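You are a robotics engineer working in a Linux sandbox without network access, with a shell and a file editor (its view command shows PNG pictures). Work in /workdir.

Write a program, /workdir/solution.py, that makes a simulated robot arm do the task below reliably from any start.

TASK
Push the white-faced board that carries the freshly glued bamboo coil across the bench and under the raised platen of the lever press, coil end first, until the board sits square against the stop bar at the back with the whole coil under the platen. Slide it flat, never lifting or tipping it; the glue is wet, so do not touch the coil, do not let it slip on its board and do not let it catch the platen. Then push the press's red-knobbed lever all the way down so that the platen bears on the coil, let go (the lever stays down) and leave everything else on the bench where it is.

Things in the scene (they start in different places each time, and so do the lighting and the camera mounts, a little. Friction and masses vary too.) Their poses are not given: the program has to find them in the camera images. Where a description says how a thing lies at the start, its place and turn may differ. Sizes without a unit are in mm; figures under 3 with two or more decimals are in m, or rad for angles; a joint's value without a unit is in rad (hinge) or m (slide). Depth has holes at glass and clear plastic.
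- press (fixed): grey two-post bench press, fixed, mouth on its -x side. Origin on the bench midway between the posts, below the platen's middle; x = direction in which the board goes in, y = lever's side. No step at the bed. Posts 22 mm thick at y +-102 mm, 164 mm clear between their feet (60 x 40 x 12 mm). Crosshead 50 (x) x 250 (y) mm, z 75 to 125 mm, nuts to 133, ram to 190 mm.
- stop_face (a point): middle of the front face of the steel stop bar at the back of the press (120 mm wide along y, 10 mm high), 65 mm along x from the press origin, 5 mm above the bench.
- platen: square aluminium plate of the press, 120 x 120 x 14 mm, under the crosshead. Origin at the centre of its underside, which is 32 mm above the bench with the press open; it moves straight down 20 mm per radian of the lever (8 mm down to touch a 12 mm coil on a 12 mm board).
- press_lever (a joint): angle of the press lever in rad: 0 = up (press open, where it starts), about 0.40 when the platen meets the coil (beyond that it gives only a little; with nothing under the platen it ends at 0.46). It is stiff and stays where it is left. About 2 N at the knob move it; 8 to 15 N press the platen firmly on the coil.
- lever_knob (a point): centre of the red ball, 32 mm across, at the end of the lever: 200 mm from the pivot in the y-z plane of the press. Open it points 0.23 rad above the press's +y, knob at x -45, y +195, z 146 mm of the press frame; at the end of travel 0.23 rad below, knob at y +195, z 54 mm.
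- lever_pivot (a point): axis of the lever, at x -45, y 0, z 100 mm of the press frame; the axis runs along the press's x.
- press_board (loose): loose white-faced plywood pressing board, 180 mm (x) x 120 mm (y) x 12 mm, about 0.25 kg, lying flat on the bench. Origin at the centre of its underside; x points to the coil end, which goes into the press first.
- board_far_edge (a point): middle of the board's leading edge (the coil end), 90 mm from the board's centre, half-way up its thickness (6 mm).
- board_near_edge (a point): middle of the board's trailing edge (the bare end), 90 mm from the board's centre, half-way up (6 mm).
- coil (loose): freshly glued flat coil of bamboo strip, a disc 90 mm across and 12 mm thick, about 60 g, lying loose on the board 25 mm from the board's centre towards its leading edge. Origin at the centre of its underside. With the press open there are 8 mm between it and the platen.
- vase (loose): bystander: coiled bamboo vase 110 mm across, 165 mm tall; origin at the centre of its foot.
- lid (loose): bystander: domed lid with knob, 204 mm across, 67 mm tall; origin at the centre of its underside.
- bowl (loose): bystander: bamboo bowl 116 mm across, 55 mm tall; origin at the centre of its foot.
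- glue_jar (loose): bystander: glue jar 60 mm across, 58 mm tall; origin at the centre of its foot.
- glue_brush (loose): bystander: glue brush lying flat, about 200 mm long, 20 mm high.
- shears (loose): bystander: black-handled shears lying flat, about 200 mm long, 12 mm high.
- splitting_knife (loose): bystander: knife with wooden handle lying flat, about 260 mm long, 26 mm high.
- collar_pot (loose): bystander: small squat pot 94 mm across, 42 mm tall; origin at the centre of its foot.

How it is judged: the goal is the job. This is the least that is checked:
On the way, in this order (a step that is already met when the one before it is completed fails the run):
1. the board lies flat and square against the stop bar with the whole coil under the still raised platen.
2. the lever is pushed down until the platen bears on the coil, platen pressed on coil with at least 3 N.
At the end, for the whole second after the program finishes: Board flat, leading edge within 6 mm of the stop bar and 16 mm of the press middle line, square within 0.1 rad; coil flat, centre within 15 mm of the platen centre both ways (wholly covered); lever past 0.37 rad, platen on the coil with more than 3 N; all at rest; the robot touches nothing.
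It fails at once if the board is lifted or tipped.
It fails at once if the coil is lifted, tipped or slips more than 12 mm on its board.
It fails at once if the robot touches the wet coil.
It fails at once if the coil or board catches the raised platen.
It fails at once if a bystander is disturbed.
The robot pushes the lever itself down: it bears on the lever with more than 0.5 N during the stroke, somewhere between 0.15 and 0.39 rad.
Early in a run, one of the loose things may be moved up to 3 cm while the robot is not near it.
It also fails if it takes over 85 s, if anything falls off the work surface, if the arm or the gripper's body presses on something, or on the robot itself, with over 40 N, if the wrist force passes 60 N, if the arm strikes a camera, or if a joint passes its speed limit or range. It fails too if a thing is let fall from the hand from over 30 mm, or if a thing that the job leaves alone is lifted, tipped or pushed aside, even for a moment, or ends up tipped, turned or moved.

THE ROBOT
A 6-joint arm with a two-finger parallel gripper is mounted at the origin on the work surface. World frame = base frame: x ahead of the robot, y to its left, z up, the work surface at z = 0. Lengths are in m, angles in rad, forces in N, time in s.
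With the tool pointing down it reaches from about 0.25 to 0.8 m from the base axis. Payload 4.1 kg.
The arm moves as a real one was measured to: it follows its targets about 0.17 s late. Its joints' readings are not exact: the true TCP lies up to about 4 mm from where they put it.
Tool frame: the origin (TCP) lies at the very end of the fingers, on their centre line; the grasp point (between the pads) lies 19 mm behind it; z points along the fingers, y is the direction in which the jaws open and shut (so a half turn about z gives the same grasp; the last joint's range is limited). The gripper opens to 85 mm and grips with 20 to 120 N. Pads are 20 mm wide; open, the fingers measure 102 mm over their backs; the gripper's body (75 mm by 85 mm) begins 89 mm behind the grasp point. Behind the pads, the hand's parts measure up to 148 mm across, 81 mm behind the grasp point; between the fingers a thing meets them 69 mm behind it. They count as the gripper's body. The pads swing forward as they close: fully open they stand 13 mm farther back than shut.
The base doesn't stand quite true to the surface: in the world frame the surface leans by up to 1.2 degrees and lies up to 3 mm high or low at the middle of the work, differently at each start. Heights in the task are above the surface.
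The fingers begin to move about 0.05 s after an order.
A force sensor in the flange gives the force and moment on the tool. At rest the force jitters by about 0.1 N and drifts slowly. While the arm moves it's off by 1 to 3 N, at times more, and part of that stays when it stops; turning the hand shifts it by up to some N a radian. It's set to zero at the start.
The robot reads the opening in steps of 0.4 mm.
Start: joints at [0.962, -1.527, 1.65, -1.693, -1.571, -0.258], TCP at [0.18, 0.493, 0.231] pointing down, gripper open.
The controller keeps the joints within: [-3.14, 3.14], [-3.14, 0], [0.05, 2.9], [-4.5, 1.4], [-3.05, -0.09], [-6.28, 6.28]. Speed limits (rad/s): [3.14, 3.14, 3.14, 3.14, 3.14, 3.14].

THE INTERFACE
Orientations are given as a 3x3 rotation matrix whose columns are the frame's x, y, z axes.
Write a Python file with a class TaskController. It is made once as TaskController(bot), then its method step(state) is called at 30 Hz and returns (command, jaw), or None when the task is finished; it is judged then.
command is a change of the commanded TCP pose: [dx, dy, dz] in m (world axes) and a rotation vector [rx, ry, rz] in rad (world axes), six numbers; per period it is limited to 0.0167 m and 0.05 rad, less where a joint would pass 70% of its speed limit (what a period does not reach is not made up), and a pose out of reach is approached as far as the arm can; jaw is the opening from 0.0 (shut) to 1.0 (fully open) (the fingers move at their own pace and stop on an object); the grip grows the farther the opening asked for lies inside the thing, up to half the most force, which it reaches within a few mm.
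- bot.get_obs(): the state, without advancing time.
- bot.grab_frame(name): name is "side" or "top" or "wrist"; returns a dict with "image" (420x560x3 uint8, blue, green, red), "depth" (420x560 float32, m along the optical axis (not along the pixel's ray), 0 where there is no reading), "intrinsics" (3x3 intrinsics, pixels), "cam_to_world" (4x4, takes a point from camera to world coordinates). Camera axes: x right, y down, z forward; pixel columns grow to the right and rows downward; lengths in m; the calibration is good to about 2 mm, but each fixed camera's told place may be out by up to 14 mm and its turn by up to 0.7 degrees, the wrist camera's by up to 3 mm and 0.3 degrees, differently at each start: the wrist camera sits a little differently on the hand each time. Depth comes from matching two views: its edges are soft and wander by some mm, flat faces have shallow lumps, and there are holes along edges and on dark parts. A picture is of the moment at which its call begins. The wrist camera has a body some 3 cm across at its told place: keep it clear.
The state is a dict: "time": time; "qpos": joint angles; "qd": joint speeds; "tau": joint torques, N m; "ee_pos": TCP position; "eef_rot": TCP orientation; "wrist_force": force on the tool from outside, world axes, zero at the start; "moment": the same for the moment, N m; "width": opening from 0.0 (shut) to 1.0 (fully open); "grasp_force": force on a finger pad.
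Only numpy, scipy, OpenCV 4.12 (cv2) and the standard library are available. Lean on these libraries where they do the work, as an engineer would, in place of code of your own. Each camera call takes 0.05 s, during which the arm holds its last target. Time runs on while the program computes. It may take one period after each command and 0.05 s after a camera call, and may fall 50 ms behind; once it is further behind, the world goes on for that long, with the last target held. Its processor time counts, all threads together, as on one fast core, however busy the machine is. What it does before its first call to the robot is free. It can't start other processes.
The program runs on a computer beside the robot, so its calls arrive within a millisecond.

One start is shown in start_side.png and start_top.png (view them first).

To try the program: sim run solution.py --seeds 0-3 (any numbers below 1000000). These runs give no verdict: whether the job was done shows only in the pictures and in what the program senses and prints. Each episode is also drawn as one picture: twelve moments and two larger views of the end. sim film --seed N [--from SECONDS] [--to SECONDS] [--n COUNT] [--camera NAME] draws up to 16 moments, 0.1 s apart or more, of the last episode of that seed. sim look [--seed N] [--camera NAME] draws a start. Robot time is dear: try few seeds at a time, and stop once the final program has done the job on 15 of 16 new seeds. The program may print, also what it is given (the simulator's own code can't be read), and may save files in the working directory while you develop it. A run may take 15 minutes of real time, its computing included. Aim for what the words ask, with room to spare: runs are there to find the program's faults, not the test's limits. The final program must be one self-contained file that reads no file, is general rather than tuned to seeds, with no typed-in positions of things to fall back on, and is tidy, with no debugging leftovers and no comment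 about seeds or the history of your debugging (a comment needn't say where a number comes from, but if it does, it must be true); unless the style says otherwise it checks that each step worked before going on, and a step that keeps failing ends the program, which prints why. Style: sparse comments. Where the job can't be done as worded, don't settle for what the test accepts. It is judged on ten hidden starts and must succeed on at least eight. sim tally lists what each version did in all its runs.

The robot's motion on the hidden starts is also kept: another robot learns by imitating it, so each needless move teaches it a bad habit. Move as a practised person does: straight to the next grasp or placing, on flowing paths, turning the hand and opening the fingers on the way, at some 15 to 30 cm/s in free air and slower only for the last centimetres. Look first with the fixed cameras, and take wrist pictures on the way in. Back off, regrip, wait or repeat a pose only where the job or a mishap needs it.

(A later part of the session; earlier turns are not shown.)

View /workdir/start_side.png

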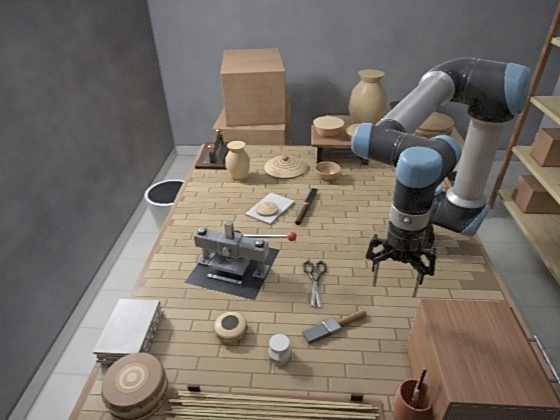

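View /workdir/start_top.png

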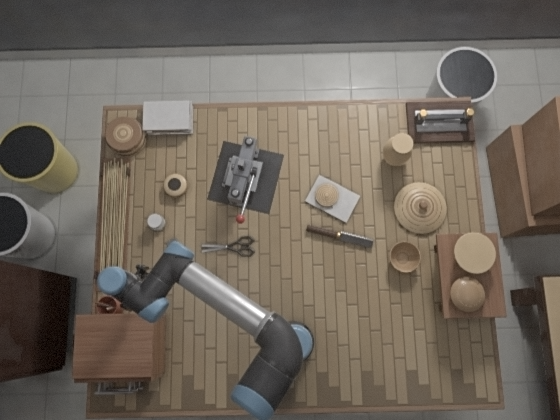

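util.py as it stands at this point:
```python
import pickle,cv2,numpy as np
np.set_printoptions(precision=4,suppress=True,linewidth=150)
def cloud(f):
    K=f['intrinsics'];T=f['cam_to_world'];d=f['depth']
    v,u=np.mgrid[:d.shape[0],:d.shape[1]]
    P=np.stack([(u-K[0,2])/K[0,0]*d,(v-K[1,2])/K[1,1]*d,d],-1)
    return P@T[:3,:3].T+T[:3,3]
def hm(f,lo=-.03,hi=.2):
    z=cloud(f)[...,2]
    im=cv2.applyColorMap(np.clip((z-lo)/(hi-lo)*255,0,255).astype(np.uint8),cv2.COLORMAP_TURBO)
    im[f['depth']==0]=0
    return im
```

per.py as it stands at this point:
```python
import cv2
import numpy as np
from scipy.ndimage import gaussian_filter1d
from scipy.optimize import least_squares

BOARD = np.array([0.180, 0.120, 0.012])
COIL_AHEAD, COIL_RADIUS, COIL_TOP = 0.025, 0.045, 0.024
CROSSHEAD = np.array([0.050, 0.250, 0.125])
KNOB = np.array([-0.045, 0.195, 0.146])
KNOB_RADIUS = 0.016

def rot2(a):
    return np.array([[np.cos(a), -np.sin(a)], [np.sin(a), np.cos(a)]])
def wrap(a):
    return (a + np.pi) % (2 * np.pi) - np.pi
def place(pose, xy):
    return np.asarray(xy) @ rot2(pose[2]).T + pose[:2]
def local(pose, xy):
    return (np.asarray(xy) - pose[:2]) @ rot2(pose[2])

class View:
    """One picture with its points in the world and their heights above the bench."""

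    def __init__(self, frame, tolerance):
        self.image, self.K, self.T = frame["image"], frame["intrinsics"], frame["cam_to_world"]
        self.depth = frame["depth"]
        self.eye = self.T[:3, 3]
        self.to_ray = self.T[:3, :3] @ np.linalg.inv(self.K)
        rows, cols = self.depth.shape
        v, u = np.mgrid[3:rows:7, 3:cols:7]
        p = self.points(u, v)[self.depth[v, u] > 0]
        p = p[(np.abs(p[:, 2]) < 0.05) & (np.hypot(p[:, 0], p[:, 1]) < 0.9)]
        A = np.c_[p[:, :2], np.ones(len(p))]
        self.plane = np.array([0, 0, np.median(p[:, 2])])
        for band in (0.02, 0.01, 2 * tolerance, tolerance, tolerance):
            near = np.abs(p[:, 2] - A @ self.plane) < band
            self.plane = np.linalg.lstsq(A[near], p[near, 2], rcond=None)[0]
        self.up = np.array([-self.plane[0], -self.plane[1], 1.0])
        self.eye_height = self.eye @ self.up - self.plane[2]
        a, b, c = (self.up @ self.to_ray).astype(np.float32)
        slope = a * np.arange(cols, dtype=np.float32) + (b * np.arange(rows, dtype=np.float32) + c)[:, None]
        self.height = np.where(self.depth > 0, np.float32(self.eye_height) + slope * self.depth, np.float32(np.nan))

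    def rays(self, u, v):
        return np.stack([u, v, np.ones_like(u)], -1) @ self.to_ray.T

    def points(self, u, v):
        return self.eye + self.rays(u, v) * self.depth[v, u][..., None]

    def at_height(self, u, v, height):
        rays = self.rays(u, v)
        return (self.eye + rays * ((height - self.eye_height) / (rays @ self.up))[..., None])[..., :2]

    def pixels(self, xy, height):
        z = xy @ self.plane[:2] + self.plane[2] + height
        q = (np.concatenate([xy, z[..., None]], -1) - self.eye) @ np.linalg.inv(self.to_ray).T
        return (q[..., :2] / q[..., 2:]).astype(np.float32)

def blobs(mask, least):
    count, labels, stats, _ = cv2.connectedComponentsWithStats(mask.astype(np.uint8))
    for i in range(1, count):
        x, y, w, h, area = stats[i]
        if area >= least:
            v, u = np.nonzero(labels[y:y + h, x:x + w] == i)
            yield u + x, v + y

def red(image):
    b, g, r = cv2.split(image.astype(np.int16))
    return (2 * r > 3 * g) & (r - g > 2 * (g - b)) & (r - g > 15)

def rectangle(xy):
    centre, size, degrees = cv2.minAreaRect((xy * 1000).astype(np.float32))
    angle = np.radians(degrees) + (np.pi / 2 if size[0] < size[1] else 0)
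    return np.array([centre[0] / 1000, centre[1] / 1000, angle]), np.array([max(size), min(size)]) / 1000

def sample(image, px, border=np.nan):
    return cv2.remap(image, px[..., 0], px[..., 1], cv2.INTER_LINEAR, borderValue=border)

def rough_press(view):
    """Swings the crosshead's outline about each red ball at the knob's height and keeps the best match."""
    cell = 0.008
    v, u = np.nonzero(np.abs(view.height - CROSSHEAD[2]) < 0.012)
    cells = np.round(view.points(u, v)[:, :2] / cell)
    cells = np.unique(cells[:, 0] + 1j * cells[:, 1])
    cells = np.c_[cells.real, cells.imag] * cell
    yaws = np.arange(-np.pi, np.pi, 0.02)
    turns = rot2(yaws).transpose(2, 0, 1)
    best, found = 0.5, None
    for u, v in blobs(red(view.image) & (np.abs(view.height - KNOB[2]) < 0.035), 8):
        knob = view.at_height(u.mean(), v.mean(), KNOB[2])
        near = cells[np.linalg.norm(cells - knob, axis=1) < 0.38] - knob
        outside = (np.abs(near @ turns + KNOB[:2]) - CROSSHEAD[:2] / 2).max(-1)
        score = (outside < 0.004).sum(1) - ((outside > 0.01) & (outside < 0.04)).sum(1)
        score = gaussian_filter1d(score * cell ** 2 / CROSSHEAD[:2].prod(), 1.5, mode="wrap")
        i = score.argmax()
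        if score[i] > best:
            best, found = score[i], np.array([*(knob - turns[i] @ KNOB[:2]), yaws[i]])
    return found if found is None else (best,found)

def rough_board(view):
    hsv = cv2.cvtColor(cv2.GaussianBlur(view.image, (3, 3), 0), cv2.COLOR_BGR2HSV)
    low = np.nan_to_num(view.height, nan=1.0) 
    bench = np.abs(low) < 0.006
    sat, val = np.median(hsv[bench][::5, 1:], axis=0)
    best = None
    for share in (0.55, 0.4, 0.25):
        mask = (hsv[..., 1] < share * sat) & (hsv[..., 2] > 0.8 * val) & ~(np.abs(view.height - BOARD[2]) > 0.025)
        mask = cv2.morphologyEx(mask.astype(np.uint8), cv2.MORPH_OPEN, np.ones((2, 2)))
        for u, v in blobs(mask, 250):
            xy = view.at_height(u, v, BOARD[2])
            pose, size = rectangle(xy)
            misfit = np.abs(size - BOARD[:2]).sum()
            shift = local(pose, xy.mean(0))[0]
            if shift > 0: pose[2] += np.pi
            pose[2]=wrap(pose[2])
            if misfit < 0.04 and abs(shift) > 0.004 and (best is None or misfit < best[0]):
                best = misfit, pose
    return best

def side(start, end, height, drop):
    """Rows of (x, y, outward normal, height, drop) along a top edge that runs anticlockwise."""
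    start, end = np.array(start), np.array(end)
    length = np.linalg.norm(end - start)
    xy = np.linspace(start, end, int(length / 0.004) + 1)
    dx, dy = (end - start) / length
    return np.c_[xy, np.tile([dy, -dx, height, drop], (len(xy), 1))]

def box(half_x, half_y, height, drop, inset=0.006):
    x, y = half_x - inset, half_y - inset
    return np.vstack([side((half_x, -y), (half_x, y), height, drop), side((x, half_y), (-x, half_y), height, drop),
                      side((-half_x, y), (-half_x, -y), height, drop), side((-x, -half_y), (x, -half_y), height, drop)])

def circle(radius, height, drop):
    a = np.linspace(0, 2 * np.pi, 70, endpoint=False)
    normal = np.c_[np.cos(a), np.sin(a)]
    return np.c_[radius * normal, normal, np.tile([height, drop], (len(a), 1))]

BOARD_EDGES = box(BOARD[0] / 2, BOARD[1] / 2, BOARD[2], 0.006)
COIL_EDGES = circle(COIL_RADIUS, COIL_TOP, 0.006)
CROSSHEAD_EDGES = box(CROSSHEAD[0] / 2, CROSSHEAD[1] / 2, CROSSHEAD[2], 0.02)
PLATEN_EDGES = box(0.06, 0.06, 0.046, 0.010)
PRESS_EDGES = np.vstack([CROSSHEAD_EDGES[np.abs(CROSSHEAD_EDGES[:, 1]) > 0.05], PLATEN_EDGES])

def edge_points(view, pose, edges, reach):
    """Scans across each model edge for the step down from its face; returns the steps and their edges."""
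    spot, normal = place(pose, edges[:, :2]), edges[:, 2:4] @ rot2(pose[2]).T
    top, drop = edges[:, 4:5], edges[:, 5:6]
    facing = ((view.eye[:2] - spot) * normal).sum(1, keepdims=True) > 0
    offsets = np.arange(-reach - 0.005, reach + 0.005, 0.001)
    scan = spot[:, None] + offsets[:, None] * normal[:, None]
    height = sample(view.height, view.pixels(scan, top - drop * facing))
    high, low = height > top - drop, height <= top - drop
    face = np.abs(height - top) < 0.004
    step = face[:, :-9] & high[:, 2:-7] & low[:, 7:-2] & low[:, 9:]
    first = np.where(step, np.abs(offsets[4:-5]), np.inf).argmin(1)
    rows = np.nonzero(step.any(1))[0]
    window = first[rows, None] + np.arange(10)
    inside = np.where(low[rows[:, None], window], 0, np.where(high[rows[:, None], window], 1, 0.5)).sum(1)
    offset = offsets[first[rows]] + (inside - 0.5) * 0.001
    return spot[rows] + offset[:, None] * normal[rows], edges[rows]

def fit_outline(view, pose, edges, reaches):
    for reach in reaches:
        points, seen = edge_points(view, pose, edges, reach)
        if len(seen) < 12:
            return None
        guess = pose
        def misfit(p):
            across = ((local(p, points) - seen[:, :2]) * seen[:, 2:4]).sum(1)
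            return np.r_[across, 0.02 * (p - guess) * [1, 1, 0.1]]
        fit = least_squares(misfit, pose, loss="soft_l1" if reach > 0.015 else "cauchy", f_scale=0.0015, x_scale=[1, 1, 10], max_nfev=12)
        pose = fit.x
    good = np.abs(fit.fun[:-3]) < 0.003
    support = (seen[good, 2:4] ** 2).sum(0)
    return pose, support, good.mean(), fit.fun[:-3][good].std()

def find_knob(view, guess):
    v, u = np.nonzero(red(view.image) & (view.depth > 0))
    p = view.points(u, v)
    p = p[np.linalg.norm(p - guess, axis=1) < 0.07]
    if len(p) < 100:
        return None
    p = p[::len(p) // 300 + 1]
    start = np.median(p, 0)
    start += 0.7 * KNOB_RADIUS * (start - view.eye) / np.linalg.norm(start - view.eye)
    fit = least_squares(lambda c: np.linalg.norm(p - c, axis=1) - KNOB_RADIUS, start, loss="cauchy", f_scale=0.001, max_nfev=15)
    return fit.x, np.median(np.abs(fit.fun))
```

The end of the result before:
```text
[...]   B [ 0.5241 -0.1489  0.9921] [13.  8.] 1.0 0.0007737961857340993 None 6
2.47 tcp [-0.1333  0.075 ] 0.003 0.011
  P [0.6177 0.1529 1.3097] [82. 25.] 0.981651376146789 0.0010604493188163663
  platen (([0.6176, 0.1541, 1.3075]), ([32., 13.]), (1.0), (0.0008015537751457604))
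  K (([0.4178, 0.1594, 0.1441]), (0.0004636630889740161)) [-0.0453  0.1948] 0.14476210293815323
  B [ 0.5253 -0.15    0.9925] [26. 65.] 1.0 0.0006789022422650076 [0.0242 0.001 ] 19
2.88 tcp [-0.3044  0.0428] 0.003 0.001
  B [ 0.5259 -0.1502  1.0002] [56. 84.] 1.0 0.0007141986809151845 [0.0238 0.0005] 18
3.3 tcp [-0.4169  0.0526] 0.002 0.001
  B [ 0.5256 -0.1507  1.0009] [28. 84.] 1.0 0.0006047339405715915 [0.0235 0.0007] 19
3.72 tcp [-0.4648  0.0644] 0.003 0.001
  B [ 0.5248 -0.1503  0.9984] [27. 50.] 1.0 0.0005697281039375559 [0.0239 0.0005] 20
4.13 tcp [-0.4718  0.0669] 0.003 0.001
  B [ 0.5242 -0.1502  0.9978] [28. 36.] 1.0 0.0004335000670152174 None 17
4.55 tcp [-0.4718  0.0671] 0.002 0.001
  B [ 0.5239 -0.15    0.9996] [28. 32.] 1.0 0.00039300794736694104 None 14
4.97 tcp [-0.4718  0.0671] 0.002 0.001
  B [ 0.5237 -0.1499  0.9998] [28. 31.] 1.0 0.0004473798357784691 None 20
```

```bash
cd /workdir; cat > solution.py <<'E'
"""Slides the coil board into the lever press with two open fingers, then pushes the lever down.

Poses on the bench are (x, y, yaw); hand poses are (x, y, height of the TCP above the bench, yaw).
"""
from collections import deque

import cv2
import numpy as np
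from scipy.interpolate import BSpline
from scipy.ndimage import gaussian_filter1d
from scipy.optimize import least_squares
from scipy.spatial.transform import Rotation

BOARD = np.array([0.180, 0.120, 0.012])
COIL_AHEAD, COIL_RADIUS, COIL_TOP = 0.025, 0.045, 0.024
CROSSHEAD = np.array([0.050, 0.250, 0.125])
PLATEN_HALF, PLATEN_TOP = 0.060, 0.046
SEATED_X = 0.065 - BOARD[0] / 2  # board centre in the press frame when at the stop bar
MOUTH_X = -0.045 - BOARD[0] / 2  # the same, just before it passes between the feet
KNOB = np.array([-0.045, 0.195, 0.146])
KNOB_RADIUS, PIVOT_HEIGHT, LEVER_LENGTH, LEVER_RISE = 0.016, 0.100, 0.200, 0.23
LEVER_CONTACT, LEVER_END = 0.40, 0.46

PUSH_HEIGHT = -0.009  # the open fingertips, some 14 mm behind the TCP, then clear the bench by 5 mm
PUSH_REACH = BOARD[0] / 2 + 0.010  # TCP to board centre with the fingers on its edge
AIR_SPEED, PUSH_SPEED, TOUCH_SPEED, CREEP_SPEED = 0.27, 0.12, 0.035, 0.006
SEAT_FORCE, JAM_FORCE, LEVER_FORCE = 4.5, 12.0, 11.0
PICTURE_TIME, PICTURE_PERIOD = 0.05, 0.35
TRIES = 3


class Failure(Exception):
    pass


def rot2(angle):
    return np.array([[np.cos(angle), -np.sin(angle)], [np.sin(angle), np.cos(angle)]])


def wrap(angle):
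    return (angle + np.pi) % (2 * np.pi) - np.pi


def place(pose, xy):
    return np.asarray(xy) @ rot2(pose[2]).T + pose[:2]


def local(pose, xy):
    return (np.asarray(xy) - pose[:2]) @ rot2(pose[2])


def relative(frame, pose):
    return np.r_[local(frame, pose[:2]), wrap(pose[2] - frame[2])]


def bench_pose(state):
    return np.r_[state["ee_pos"][:2], np.arctan2(state["eef_rot"][1, 0], state["eef_rot"][0, 0])]


# ---------------------------------------------------------------- perception

class View:
    """One picture, with the bench plane z = ax + by + c fitted to it and each pixel's height above that."""

    def __init__(self, frame, bands, plane=None):
        self.image, self.depth = frame["image"], frame["depth"]
        self.eye = frame["cam_to_world"][:3, 3]
        self.to_ray = frame["cam_to_world"][:3, :3] @ np.linalg.inv(frame["intrinsics"])
        rows, cols = self.depth.shape
        v, u = np.mgrid[3:rows:7, 3:cols:7]
        p = self.points(u, v)[self.depth[v, u] > 0]
        p = p[(np.abs(p[:, 2]) < 0.05) & (np.hypot(p[:, 0], p[:, 1]) < 0.9)]
        basis = np.c_[p[:, :2], np.ones(len(p))]
        self.plane = np.array([0, 0, np.median(p[:, 2])]) if plane is None else plane
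        for band in bands:
            near = np.abs(p[:, 2] - basis @ self.plane) < band
            if near.sum() > 200:
                self.plane = np.linalg.lstsq(basis[near], p[near, 2], rcond=None)[0]
        self.up = np.r_[-self.plane[:2], 1.0]
        self.eye_height = self.height_of(self.eye)
        a, b, c = self.up @ self.to_ray
        rise = (a * np.arange(cols) + (b * np.arange(rows) + c)[:, None]) * self.depth
        self.height = np.where(self.depth > 0, self.eye_height + rise, np.nan).astype(np.float32)

    def height_of(self, point):
        return point @ self.up - self.plane[2]

    def rays(self, u, v):
        return np.stack([u, v, np.ones_like(u)], -1) @ self.to_ray.T

    def points(self, u, v):
        return self.eye + self.rays(u, v) * self.depth[v, u][..., None]

    def on_level(self, u, v, level):
        """Where the rays of pixels meet a level above the bench."""
        rays = self.rays(u, v)
        return (self.eye + rays * ((level - self.eye_height) / (rays @ self.up))[..., None])[..., :2]

    def heights_towards(self, xy, level):
        """The heights seen along the rays through places on a level above the bench."""
        z = xy @ self.plane[:2] + self.plane[2] + level
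        q = (np.concatenate([xy, z[..., None]], -1) - self.eye) @ np.linalg.inv(self.to_ray).T
        pixels = (q[..., :2] / q[..., 2:]).astype(np.float32)
        return cv2.remap(self.height, pixels, None, cv2.INTER_LINEAR, borderValue=np.nan)


def blobs(mask, least):
    count, labels, stats, _ = cv2.connectedComponentsWithStats(mask.astype(np.uint8))
    for i in range(1, count):
        x, y, w, h, area = stats[i]
        if area >= least:
            v, u = np.nonzero(labels[y:y + h, x:x + w] == i)
            yield u + x, v + y


def red(image):
    b, g, r = cv2.split(image.astype(np.int16))
    return (2 * r > 3 * g) & (r - g > 2 * (g - b)) & (r - g > 15)


def rough_press(view):
    """Swings the crosshead's outline about each red patch at the knob's height; keeps the best match."""
    cell = 0.008
    v, u = np.nonzero(np.abs(view.height - CROSSHEAD[2]) < 0.012)
    cells = np.unique(np.round(view.points(u, v)[:, :2] / cell) @ [1, 1j])
    cells = np.c_[cells.real, cells.imag] * cell
    yaws = np.arange(-np.pi, np.pi, 0.02)
    turns = rot2(yaws).transpose(2, 0, 1)
    best, found = 0.5, None
    for u, v in blobs(red(view.image) & (np.abs(view.height - KNOB[2]) < 0.035), 8):
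        knob = view.on_level(u.mean(), v.mean(), KNOB[2])
        near = cells[np.linalg.norm(cells - knob, axis=1) < 0.38] - knob
        outside = (np.abs(near @ turns + KNOB[:2]) - CROSSHEAD[:2] / 2).max(-1)
        score = (outside < 0.004).sum(1) - ((outside > 0.01) & (outside < 0.04)).sum(1)
        score = gaussian_filter1d(score * cell ** 2 / CROSSHEAD[:2].prod(), 1.5, mode="wrap")
        i = score.argmax()
        if score[i] > best:
            best, found = score[i], np.r_[knob - turns[i] @ KNOB[:2], yaws[i]]
    return found


def rough_board(view, press):
    """The pale or slightly raised patch in front of the press that best matches the board's size."""
    hsv = cv2.cvtColor(cv2.GaussianBlur(view.image, (3, 3), 0), cv2.COLOR_BGR2HSV)
    saturation, value = np.median(hsv[np.abs(view.height) < 0.006][::5, 1:], axis=0)
    bright = (hsv[..., 2] > 0.8 * value) & ~(np.abs(view.height - BOARD[2]) > 0.025)
    masks = [bright & (hsv[..., 1] < share * saturation) for share in (0.55, 0.4, 0.25)]
    smooth = cv2.medianBlur(np.nan_to_num(view.height), 5)
    masks.append((smooth > 0.007) & (smooth < 0.04))
    best, found = 0.04, None
    for mask in masks:
        for u, v in blobs(cv2.morphologyEx(mask.astype(np.uint8), cv2.MORPH_OPEN, np.ones((2, 2))), 250):
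            centre, size, degrees = cv2.minAreaRect(view.on_level(u, v, BOARD[2]).astype(np.float32))
            misfit = abs(max(size) - BOARD[0]) + abs(min(size) - BOARD[1])
            if misfit < best and local(press, centre)[0] < 0:
                axis = np.radians(degrees + 90 * (size[0] < size[1]))
                best, found = misfit, np.r_[centre, press[2] + wrap(2 * (axis - press[2])) / 2]
    return found


def box_edges(half_x, half_y, top, drop):
    """Rows of (x, y, outward normal, top, drop) round a face; its edge is sought `drop` below its top."""
    rows = []
    for sign in (1, -1):
        rows += [(sign * half_x, y, sign, 0, top, drop) for y in np.arange(0.006 - half_y, half_y - 0.005, 0.004)]
        rows += [(x, sign * half_y, 0, sign, top, drop) for x in np.arange(0.006 - half_x, half_x - 0.005, 0.004)]
    return np.array(rows)


BOARD_EDGES = box_edges(*BOARD[:2] / 2, BOARD[2], 0.006)
PLATEN_EDGES = box_edges(PLATEN_HALF, PLATEN_HALF, PLATEN_TOP, 0.010)
CROSSHEAD_EDGES = box_edges(*CROSSHEAD[:2] / 2, CROSSHEAD[2], 0.020)
PRESS_EDGES = np.vstack([PLATEN_EDGES, CROSSHEAD_EDGES[np.abs(CROSSHEAD_EDGES[:, 1]) > 0.05]])
COIL_EDGES = np.array([(COIL_RADIUS * np.cos(a), COIL_RADIUS * np.sin(a), np.cos(a), np.sin(a), COIL_TOP, 0.006)
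                       for a in np.linspace(0, 2 * np.pi, 70, endpoint=False)])


def edge_points(view, pose, edges, reach):
    """Scans across each model edge for the step down from its face; returns the steps and their edges."""
    spot, normal = place(pose, edges[:, :2]), edges[:, 2:4] @ rot2(pose[2]).T
    top, drop = edges[:, 4:5], edges[:, 5:6]
    wall_in_sight = ((view.eye[:2] - spot) * normal).sum(1, keepdims=True) > 0
    offsets = np.arange(-reach - 0.005, reach + 0.005, 0.001)
    height = view.heights_towards(spot[:, None] + offsets[:, None] * normal[:, None], top - drop * wall_in_sight)
    high, low = height > top - drop, height <= top - drop
    step = (np.abs(height - top) < 0.004)[:, :-9] & high[:, 2:-7] & low[:, 7:-2] & low[:, 9:]
    rows = np.nonzero(step.any(1))[0]
    first = np.where(step[rows], np.abs(offsets[4:-5]), np.inf).argmin(1)
    window = rows[:, None], first[:, None] + np.arange(10)
    on_face = (0.5 + 0.5 * high[window] - 0.5 * low[window]).sum(1)
    offset = offsets[first] + (on_face - 0.5) * 0.001
    return spot[rows] + offset[:, None] * normal[rows], edges[rows]


def fit_outline(view, pose, edges, reaches, least):
    """Refines a pose; None unless at least `least` edge points agree along its x and its y."""
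    def misfit(trial, guess, points, seen):
        across = ((local(trial, points) - seen[:, :2]) * seen[:, 2:4]).sum(1)
        return np.r_[across, (trial - guess) * [0.02, 0.02, 0.002]]

    for reach in reaches:
        points, seen = edge_points(view, pose, edges, reach)
        if len(seen) < 8:
            return None
        fit = least_squares(misfit, pose, args=(pose, points, seen), x_scale=[1, 1, 10], max_nfev=12,
                            loss="soft_l1" if reach > 0.015 else "cauchy", f_scale=0.0015)
        pose = fit.x
    good = np.abs(fit.fun[:-3]) < 0.003
    return pose if good.mean() > 0.8 and ((seen[good, 2:4] ** 2).sum(0) >= least).all() else None


def find_coil(view, board, guess):
    """The coil's centre in the board's frame."""
    coil = fit_outline(view, np.r_[place(board, guess), board[2]], COIL_EDGES, (0.025, 0.006), (8, 4))
    return None if coil is None else local(board, coil[:2])


def find_knob(view, guess):
    """The centre (x, y, height) of the red ball near a guess."""
    v, u = np.nonzero(red(view.image) & (np.abs(view.height - guess[2]) < 0.05))
    p = view.points(u, v)
    p = p[np.linalg.norm(p[:, :2] - guess[:2], axis=1) < 0.04]
    if len(p) < 150:
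        return None
    p = p[::len(p) // 300 + 1]
    fit = least_squares(lambda centre: np.linalg.norm(p - centre, axis=1) - KNOB_RADIUS,
                        np.median(p, 0) - [0, 0, 0.7 * KNOB_RADIUS], loss="cauchy", f_scale=0.001, max_nfev=15)
    return np.r_[fit.x[:2], view.height_of(fit.x)] if np.median(np.abs(fit.fun)) < 0.0015 else None


def lever_angle(knob_height):
    return LEVER_RISE - np.arcsin(np.clip((knob_height - PIVOT_HEIGHT) / LEVER_LENGTH, -1, 1))


# ---------------------------------------------------------------- motion

def steer(board):
    """Sideways drift and turn per metre of advance that lead the board onto the press's middle line.

    The board stays on both fingers while the push is slanted less than friction allows and acts
    between them. This plans the rest of the way with the least slant and offset, and returns its start.
    """
    n, arm, gyration = 16, 0.095, 0.09
    most_slant, most_offset = 0.35, 0.038
    ds = max(SEATED_X - board[0], 0.05) / n
    slant, offset = np.eye(n, 2 * n), np.eye(n, 2 * n, n)
    curvature = -(offset + arm * slant) / gyration ** 2
    yaw = np.cumsum(curvature, 0) * ds
    y = np.cumsum(yaw - curvature * ds / 2 + slant, 0) * ds
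    along = ds * np.arange(1, n + 1)
    weight = np.clip((board[0] + along - MOUTH_X) / 0.03, 0, 1)
    weight[-1] = 3
    lhs, rhs = [slant / most_slant, offset / most_offset], [np.zeros(2 * n)]
    for end in (-BOARD[0] / 2, BOARD[0] / 2):
        lhs.append(weight[:, None] * (y + end * yaw) / 0.006)
        rhs.append(-weight * (board[1] + (along + end) * board[2]) / 0.006)
    plan = np.linalg.lstsq(np.vstack(lhs), np.concatenate(rhs), rcond=None)[0]
    slant, offset = np.clip(plan[0], -most_slant, most_slant), np.clip(plan[n], -most_offset, most_offset)
    return slant, -(offset + arm * slant) / gyration ** 2


class Glide:
    """Progress along a B-spline of hand poses whose control points may shift on the way."""

    def __init__(self, count, end_speed, speed=0.0):
        self.grid = np.linspace(0, 1, 200)
        knots = np.r_[0, 0, 0, np.linspace(0, 1, count - 2), 1, 1, 1]
        self.basis = BSpline(knots, np.eye(count), 3)
        self.table = self.basis(self.grid)
        self.at, self.speed, self.end_speed, self.done = 0.0, speed, end_speed, False

    def advance(self, points, dt):
        steps = np.linalg.norm(np.diff(self.table @ points[:, :3], axis=0), axis=1)
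        length = np.r_[0, np.cumsum(steps)]
        gone = np.interp(self.at, self.grid, length)
        left = length[-1] - gone
        self.speed = min(AIR_SPEED, self.speed + 0.7 * dt, self.end_speed + min(np.sqrt(0.6 * left), 3.5 * left))
        self.done = self.speed * dt >= left
        self.at = np.interp(gone + self.speed * dt, length, self.grid)
        return self.basis(self.at) @ points


class TaskController:
    def __init__(self, bot):
        self.bot = bot
        self.state = bot.get_obs()
        self.position, self.rotation = self.state["ee_pos"].copy(), self.state["eef_rot"].copy()
        self.hand = np.r_[self.position, bench_pose(self.state)[2]]
        self.jaw = 1.0
        self.plane = np.zeros(3)  # the bench as the hand follows it, eased towards the latest measurement
        self.seen_plane = None
        self.clock, self.dt = self.state["time"], 0.0
        self.last_picture, self.picture_due = -np.inf, False
        self.press = self.board = self.coil = self.knob = None
        self.grip = np.array([PUSH_REACH, 0.0])  # the board's centre in the hand's frame
        self.script = self.job()

    def step(self, state):
        self.state = state
        try:
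            next(self.script)
        except StopIteration:
            return None
        except Failure as failure:
            print(f"Stopped: {failure}.")
            return None
        return self.command(), self.jaw

    def command(self):
        """The step towards self.hand, with the fingers square to the bench."""
        if self.seen_plane is not None:
            self.plane = self.ease(self.plane, self.seen_plane)
        x, y, height, yaw = self.hand
        down = np.r_[self.plane[:2], -1.0]
        down /= np.linalg.norm(down)
        across = np.cross(down, [np.cos(yaw), np.sin(yaw), 0])
        across /= np.linalg.norm(across)
        rotation = np.c_[np.cross(across, down), across, down]
        shift = np.array([x, y, height + self.plane @ [x, y, 1]]) - self.position
        turn = Rotation.from_matrix(rotation @ self.rotation.T).as_rotvec()
        shift *= 0.0166 / max(np.linalg.norm(shift), 0.0166)
        turn *= 0.045 / max(np.linalg.norm(turn), 0.045)
        self.position = self.position + shift
        self.rotation = Rotation.from_rotvec(turn).as_matrix() @ self.rotation
        return np.r_[shift, turn]

    def tick(self, watching=False):
        """Sets this period's dt. The hold during a picture is spread over the moves before and after it."""
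        now = self.bot.get_obs()["time"]
        self.picture_due = watching and now - self.last_picture > PICTURE_PERIOD
        clock = now + PICTURE_TIME / 2 * self.picture_due
        self.dt, self.clock = np.clip(clock - self.clock, 0.0, 0.06), clock

    def ease(self, value, goal):
        return value + (goal - value) * min(1.0, self.dt / 0.2)

    def look(self):
        """A wrist picture and the hand's bench pose in it."""
        state = self.bot.get_obs()
        bands = (0.02, 0.01, 0.004, 0.002) if self.seen_plane is None else (0.005, 0.003, 0.002)
        view = View(self.bot.grab_frame("wrist"), bands, self.seen_plane)
        self.seen_plane, self.last_picture, self.picture_due = view.plane, state["time"], False
        return view, bench_pose(state)

    def tcp_height(self):
        x, y, z = self.state["ee_pos"]
        return z - self.plane @ [x, y, 1]

    def glide(self, points, end_speed=0.01):
        path = Glide(len(points) + 1, end_speed)
        points = np.array([self.hand, *points])
        while not path.done:
            self.tick()
            self.hand = path.advance(points, self.dt)
            yield

    def job(self):
        self.survey()
        yield from self.approach_board()
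        yield from self.seat_board()
        yield from self.approach_knob()
        yield from self.close_press()
        print("Done: the board is at the stop bar and the platen bears on the coil.")

    def survey(self):
        for _ in range(TRIES):
            for camera in ("top", "side"):
                view = View(self.bot.grab_frame(camera), (0.02, 0.012, 0.006, 0.006))
                if self.press is None:
                    self.press = rough_press(view)
                if self.press is not None and self.board is None:
                    self.board = rough_board(view, self.press)
                if self.board is not None:
                    return
        raise Failure(f"the fixed cameras do not show the {'press' if self.press is None else 'board'}")

    def approach_board(self):
        """Passes the press and the board, measuring both, and comes down behind the board's bare end."""
        start, board = self.hand.copy(), self.board.copy()
        lookout = place(self.press, (0.05, 0.16))
        path = Glide(7, TOUCH_SPEED)
        presses, misses, board_seen = [], 0, False
        while not path.done:
            if self.picture_due:
                view, hand = self.look()
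                if local(self.press, hand[:2])[0] > -0.19:
                    press = fit_outline(view, self.press, PRESS_EDGES, (0.045, 0.02, 0.008), (45, 12))
                    if press is not None:
                        presses.append(press)
                        self.press = np.mean(presses, 0)
                if local(self.board, hand[:2])[0] < 0.2:
                    board_seen = self.measure_board(view)
                    misses = 0 if board_seen else misses + 1
            self.tick(local(self.press, self.state["ee_pos"][:2])[0] < 0.05 and self.hand[2] > 0.02)
            board = self.ease(board, self.board)
            if self.hand[2] < 0.05 and not (presses and board_seen and self.coil is not None):
                if board_seen or misses > 2 * TRIES:
                    raise Failure("the wrist camera could not measure the press, the board and the coil")
                path.speed = 0.0
                yield
                continue
            yaw = start[3] + wrap(board[2] - start[3])
            behind = [(0.06, 0.25), (-PUSH_REACH - 0.022, 0.17), (-PUSH_REACH - 0.020, 0.05),
                      (-PUSH_REACH - 0.018, PUSH_HEIGHT), (-PUSH_REACH - 0.005, PUSH_HEIGHT)]
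            points = [start, np.r_[lookout, 0.26, (start[3] + yaw) / 2]]
            points += [np.r_[place(board, (x, 0)), height, yaw] for x, height in behind]
            self.hand = path.advance(np.array(points), self.dt)
            yield
        if self.coil[0] < 0:
            raise Failure("the board's coil end points away from the press")

    def measure_board(self, view):
        board = fit_outline(view, self.board, BOARD_EDGES, (0.06, 0.03, 0.008), (20, 28))
        if board is None:
            return False
        self.board = board
        coil = find_coil(view, board, (COIL_AHEAD, 0) if self.coil is None else self.coil)
        if coil is not None:
            self.coil = coil
        return True

    def seat_board(self):
        for attempt in range(TRIES):
            yield from self.push(TOUCH_SPEED if attempt == 0 else 0.0)
            view, hand = self.look()
            if not self.track_board(view, hand):
                continue
            x, y, yaw = relative(self.press, self.board)
            if SEATED_X - x < 0.004:
                break
        else:
            raise Failure("the board does not reach the stop bar")
        coil = find_coil(view, self.board, self.coil)
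        coil = local(self.press, place(self.board, self.coil if coil is None else coil))
        if abs(y) > 0.016 or abs(yaw) > 0.1 or np.abs(coil).max() > PLATEN_HALF - COIL_RADIUS + 0.002:
            raise Failure("the board is askew or the platen does not cover the coil")

    def track_board(self, view, hand):
        """Measures the board against the fingers and, once that is in sight, the platen."""
        board = fit_outline(view, np.r_[place(hand, self.grip), hand[2]], BOARD_EDGES, (0.015, 0.006), (8, 12))
        if board is None:
            return False
        self.board = board
        self.grip = local(hand, place(board, (-BOARD[0] / 2, 0))) + [BOARD[0] / 2, 0]
        if local(self.press, hand[:2])[0] > -0.16:
            platen = fit_outline(view, self.press, PLATEN_EDGES, (0.008,), (10, 4))
            if platen is not None:
                self.press = np.r_[platen[:2], self.press[2]]
        return True

    def push(self, speed):
        """Steers the board into the press until it resists, then takes the load off the fingers."""
        grip, height, misses = self.grip.copy(), self.hand[2], 0
        first = np.r_[self.hand[:2], self.hand[3]]
        recent = deque([self.state["wrist_force"]], maxlen=20)
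        aim = np.array([0, -self.coil[1] / 2, 0])
        while True:
            if self.picture_due:
                misses = 0 if self.track_board(*self.look()) else misses + 1
                if misses > TRIES:
                    raise Failure("the board is no longer in front of the fingers")
            hand = np.r_[self.hand[:2], self.hand[3]]
            grip = self.ease(grip, self.grip)
            centre = place(hand, grip)
            board = relative(self.press, np.r_[centre, hand[2]])
            left = SEATED_X - board[0]
            force = self.state["wrist_force"] - np.median(recent, 0)
            recent.append(self.state["wrist_force"])
            resistance = -force[:2] @ rot2(hand[2])[:, 0]
            if force[2] > 6.0 and force[2] > resistance:  # the fingertips rub on the bench
                height = min(height + 0.0005, PUSH_HEIGHT + 0.003)
            elif resistance > (SEAT_FORCE if left < 0.005 else JAM_FORCE):
                break
            if left < -0.012:
                raise Failure("no stop bar was felt")

            gone = local(first, hand[:2])[0]
            self.tick(gone > 0.02 and left > 0.002)
            braking = max(left - 0.002, 0.0)
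            speed = min(PUSH_SPEED if gone > 0.012 else TOUCH_SPEED, speed + 0.25 * self.dt,
                        CREEP_SPEED + min(np.sqrt(0.3 * braking), 3.0 * braking))
            slant, curvature = np.array(steer(board - aim)) * np.clip((gone - 0.003) / 0.008, 0, 1)
            centre = centre + rot2(hand[2]) @ [1, slant] * speed * self.dt
            yaw = hand[2] + curvature * speed * self.dt
            self.hand = np.r_[centre - rot2(yaw) @ grip, height, yaw]
            yield
        self.tick()
        self.hand[:2] = place(bench_pose(self.state), (-0.001, 0))
        yield

    def approach_knob(self):
        """Rises clear of the board and the lever, shutting the fingers, and comes down over the knob."""
        start = self.hand.copy()
        self.knob = np.r_[place(self.press, KNOB[:2]), KNOB[2]]
        knob, knob_seen = self.knob.copy(), False
        x, y = local(self.press, start[:2])
        clear = [(x - 0.012, y, start[2]), (x - 0.016, y, 0.04), (x - 0.01, 0.09, 0.17), (-0.085, 0.18, 0.225)]
        clear = [np.r_[place(self.press, p[:2]), p[2], start[3]] for p in clear]
        path = Glide(7, TOUCH_SPEED)
        while not path.done:
            if self.picture_due:
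                found = find_knob(self.look()[0], self.knob)
                if found is not None:
                    self.knob, knob_seen = found, True
            self.tick(self.tcp_height() > 0.14 and not knob_seen)
            if self.tcp_height() > 0.03:
                self.jaw = 0.0
            knob = self.ease(knob, self.knob)
            over = [np.r_[knob + [0, 0, KNOB_RADIUS + gap], start[3]] for gap in (0.04, 0.005)]
            self.hand = path.advance(np.array([start, *clear, *over]), self.dt)
            yield
        if not knob_seen:
            raise Failure("the wrist camera does not show the knob")

    def close_press(self):
        for _ in range(TRIES):
            yield from self.stroke()
            pressed = self.hand.copy()
            yield from self.glide([pressed + [0, 0, rise, 0] for rise in (0.015, 0.03, 0.045)])
            knob = find_knob(self.look()[0], pressed[:3] - [0, 0, KNOB_RADIUS])
            if knob is not None and lever_angle(knob[2]) > LEVER_CONTACT - 0.02:
                return
        raise Failure("the lever does not stay down")

    def stroke(self):
        """Follows the knob's arc down, slowing as the platen nears the coil, until it presses firmly."""
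        free = self.state["wrist_force"][2]
        outward = rot2(self.press[2])[:, 1]
        pivot = self.knob[:2] - outward * KNOB[1]
        speed, deadline = TOUCH_SPEED, self.clock + 8.0
        while True:
            self.tick()
            load = self.state["wrist_force"][2] - free
            reached = lever_angle(self.tcp_height() - KNOB_RADIUS)
            angle = lever_angle(self.hand[2] - KNOB_RADIUS)
            if load > (LEVER_FORCE if reached > LEVER_CONTACT - 0.03 else 2 * LEVER_FORCE):
                return
            if angle > LEVER_END + 0.02 or self.clock > deadline:
                raise Failure("the lever meets no resistance")
            braking = max(LEVER_CONTACT - angle, 0.0) * LEVER_LENGTH
            speed = min(PUSH_SPEED if angle > 0.02 else TOUCH_SPEED, speed + 0.3 * self.dt,
                        CREEP_SPEED + min(np.sqrt(0.3 * braking), 3.0 * braking))
            self.hand[:2] = pivot + outward * LEVER_LENGTH * np.cos(LEVER_RISE - max(angle, 0.0))
            self.hand[2] -= speed * self.dt
            yield
E
cat > tail.py <<'E'

import pickle as _pk
_Base=TaskController
class _Bot:
    def __init__(s,b): s.b=b;s.fr=[]
    def get_obs(s): return s.b.get_obs()
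    def grab_frame(s,n):
        st=s.b.get_obs();f=s.b.grab_frame(n);s.fr.append((n,st,f));return f
class TaskController(_Base):
    def __init__(s,bot):
        super().__init__(_Bot(bot));s.log=[]
    def step(s,st):
        r=super().step(st)
        g=s.script;ph=g.gi_yieldfrom.__name__ if g.gi_yieldfrom else 'end'
        c=lambda x:None if x is None else x.copy()
        s.log.append(dict(st=st,ph=ph,hand=s.hand.copy(),press=c(s.press),board=c(s.board),coil=c(s.coil),knob=c(s.knob),grip=s.grip.copy(),plane=s.plane.copy()))
        if r is None:
            name='r%05d'%(s.bot.fr[0][2]['cam_to_world'][0,3]*1e6%1e5)
            _pk.dump((s.log,s.bot.fr),open('/workdir/data/%s.pkl'%name,'wb'));print(name)
        return r
E
cat > t5.py <<'E'
from util import *
from solution import *
for x,y,th in [(-.35,-.015,-.33),(-.3,.025,.33),(-.28,-.045,-.35),(-.28,.045,-.35),(-.27,.05,0),(-.32,.0,.2)]:
    b=np.array([x,y,th]);L=[];m=None
    while b[0]<SEATED_X:
        t,k=steer(b);b[:2]+=rot2(b[2])@[1,t]*.003;b[2]+=k*.003;L.append((t,-(k*.0081+.095*t),k))
        if m is None and b[0]>-.12:m=(b[1]+.09*b[2]).round(4)
    print((x,y,th),np.abs(L).max(0),'mouth',m,b)
E
python3 t5.py; cat solution.py tail.py > dev.py; sim run dev.py --seeds 0
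```

```text
(-0.35, -0.015, -0.33) [0.1858 0.0352 6.0754] mouth -0.0001 [-0.025 -0.    -0.   ]
(-0.3, 0.025, 0.33) [0.3013 0.038  6.6637] mouth 0.0009 [-0.0242  0.      0.    ]
(-0.28, -0.045, -0.35) [0.35   0.038  7.0626] mouth -0.0061 [-0.0224 -0.0001 -0.0002]
(-0.28, 0.045, -0.35) [0.0845 0.0098 2.1972] mouth -0.0009 [-0.0223 -0.     -0.    ]
(-0.27, 0.05, 0) [0.3029 0.038  5.4833] mouth 0.0004 [-0.0242  0.      0.    ]
(-0.32, 0.0, 0.2) [0.0934 0.0195 3.3268] mouth 0.0003 [-0.0242  0.      0.    ]
seed 0: ran (14.72 s)
  peaks (forces smoothed over 0.04 s; joint_speed as a share of its limit): {'wrist_N': 14.59, 'joint_speed': 0.24}
  printed:
    Done: the board is at the stop bar and the platen bears on the coil.
    r74633
seed 0 drawn, picture: /workdir/pics/film_14_0.png
1 run
```

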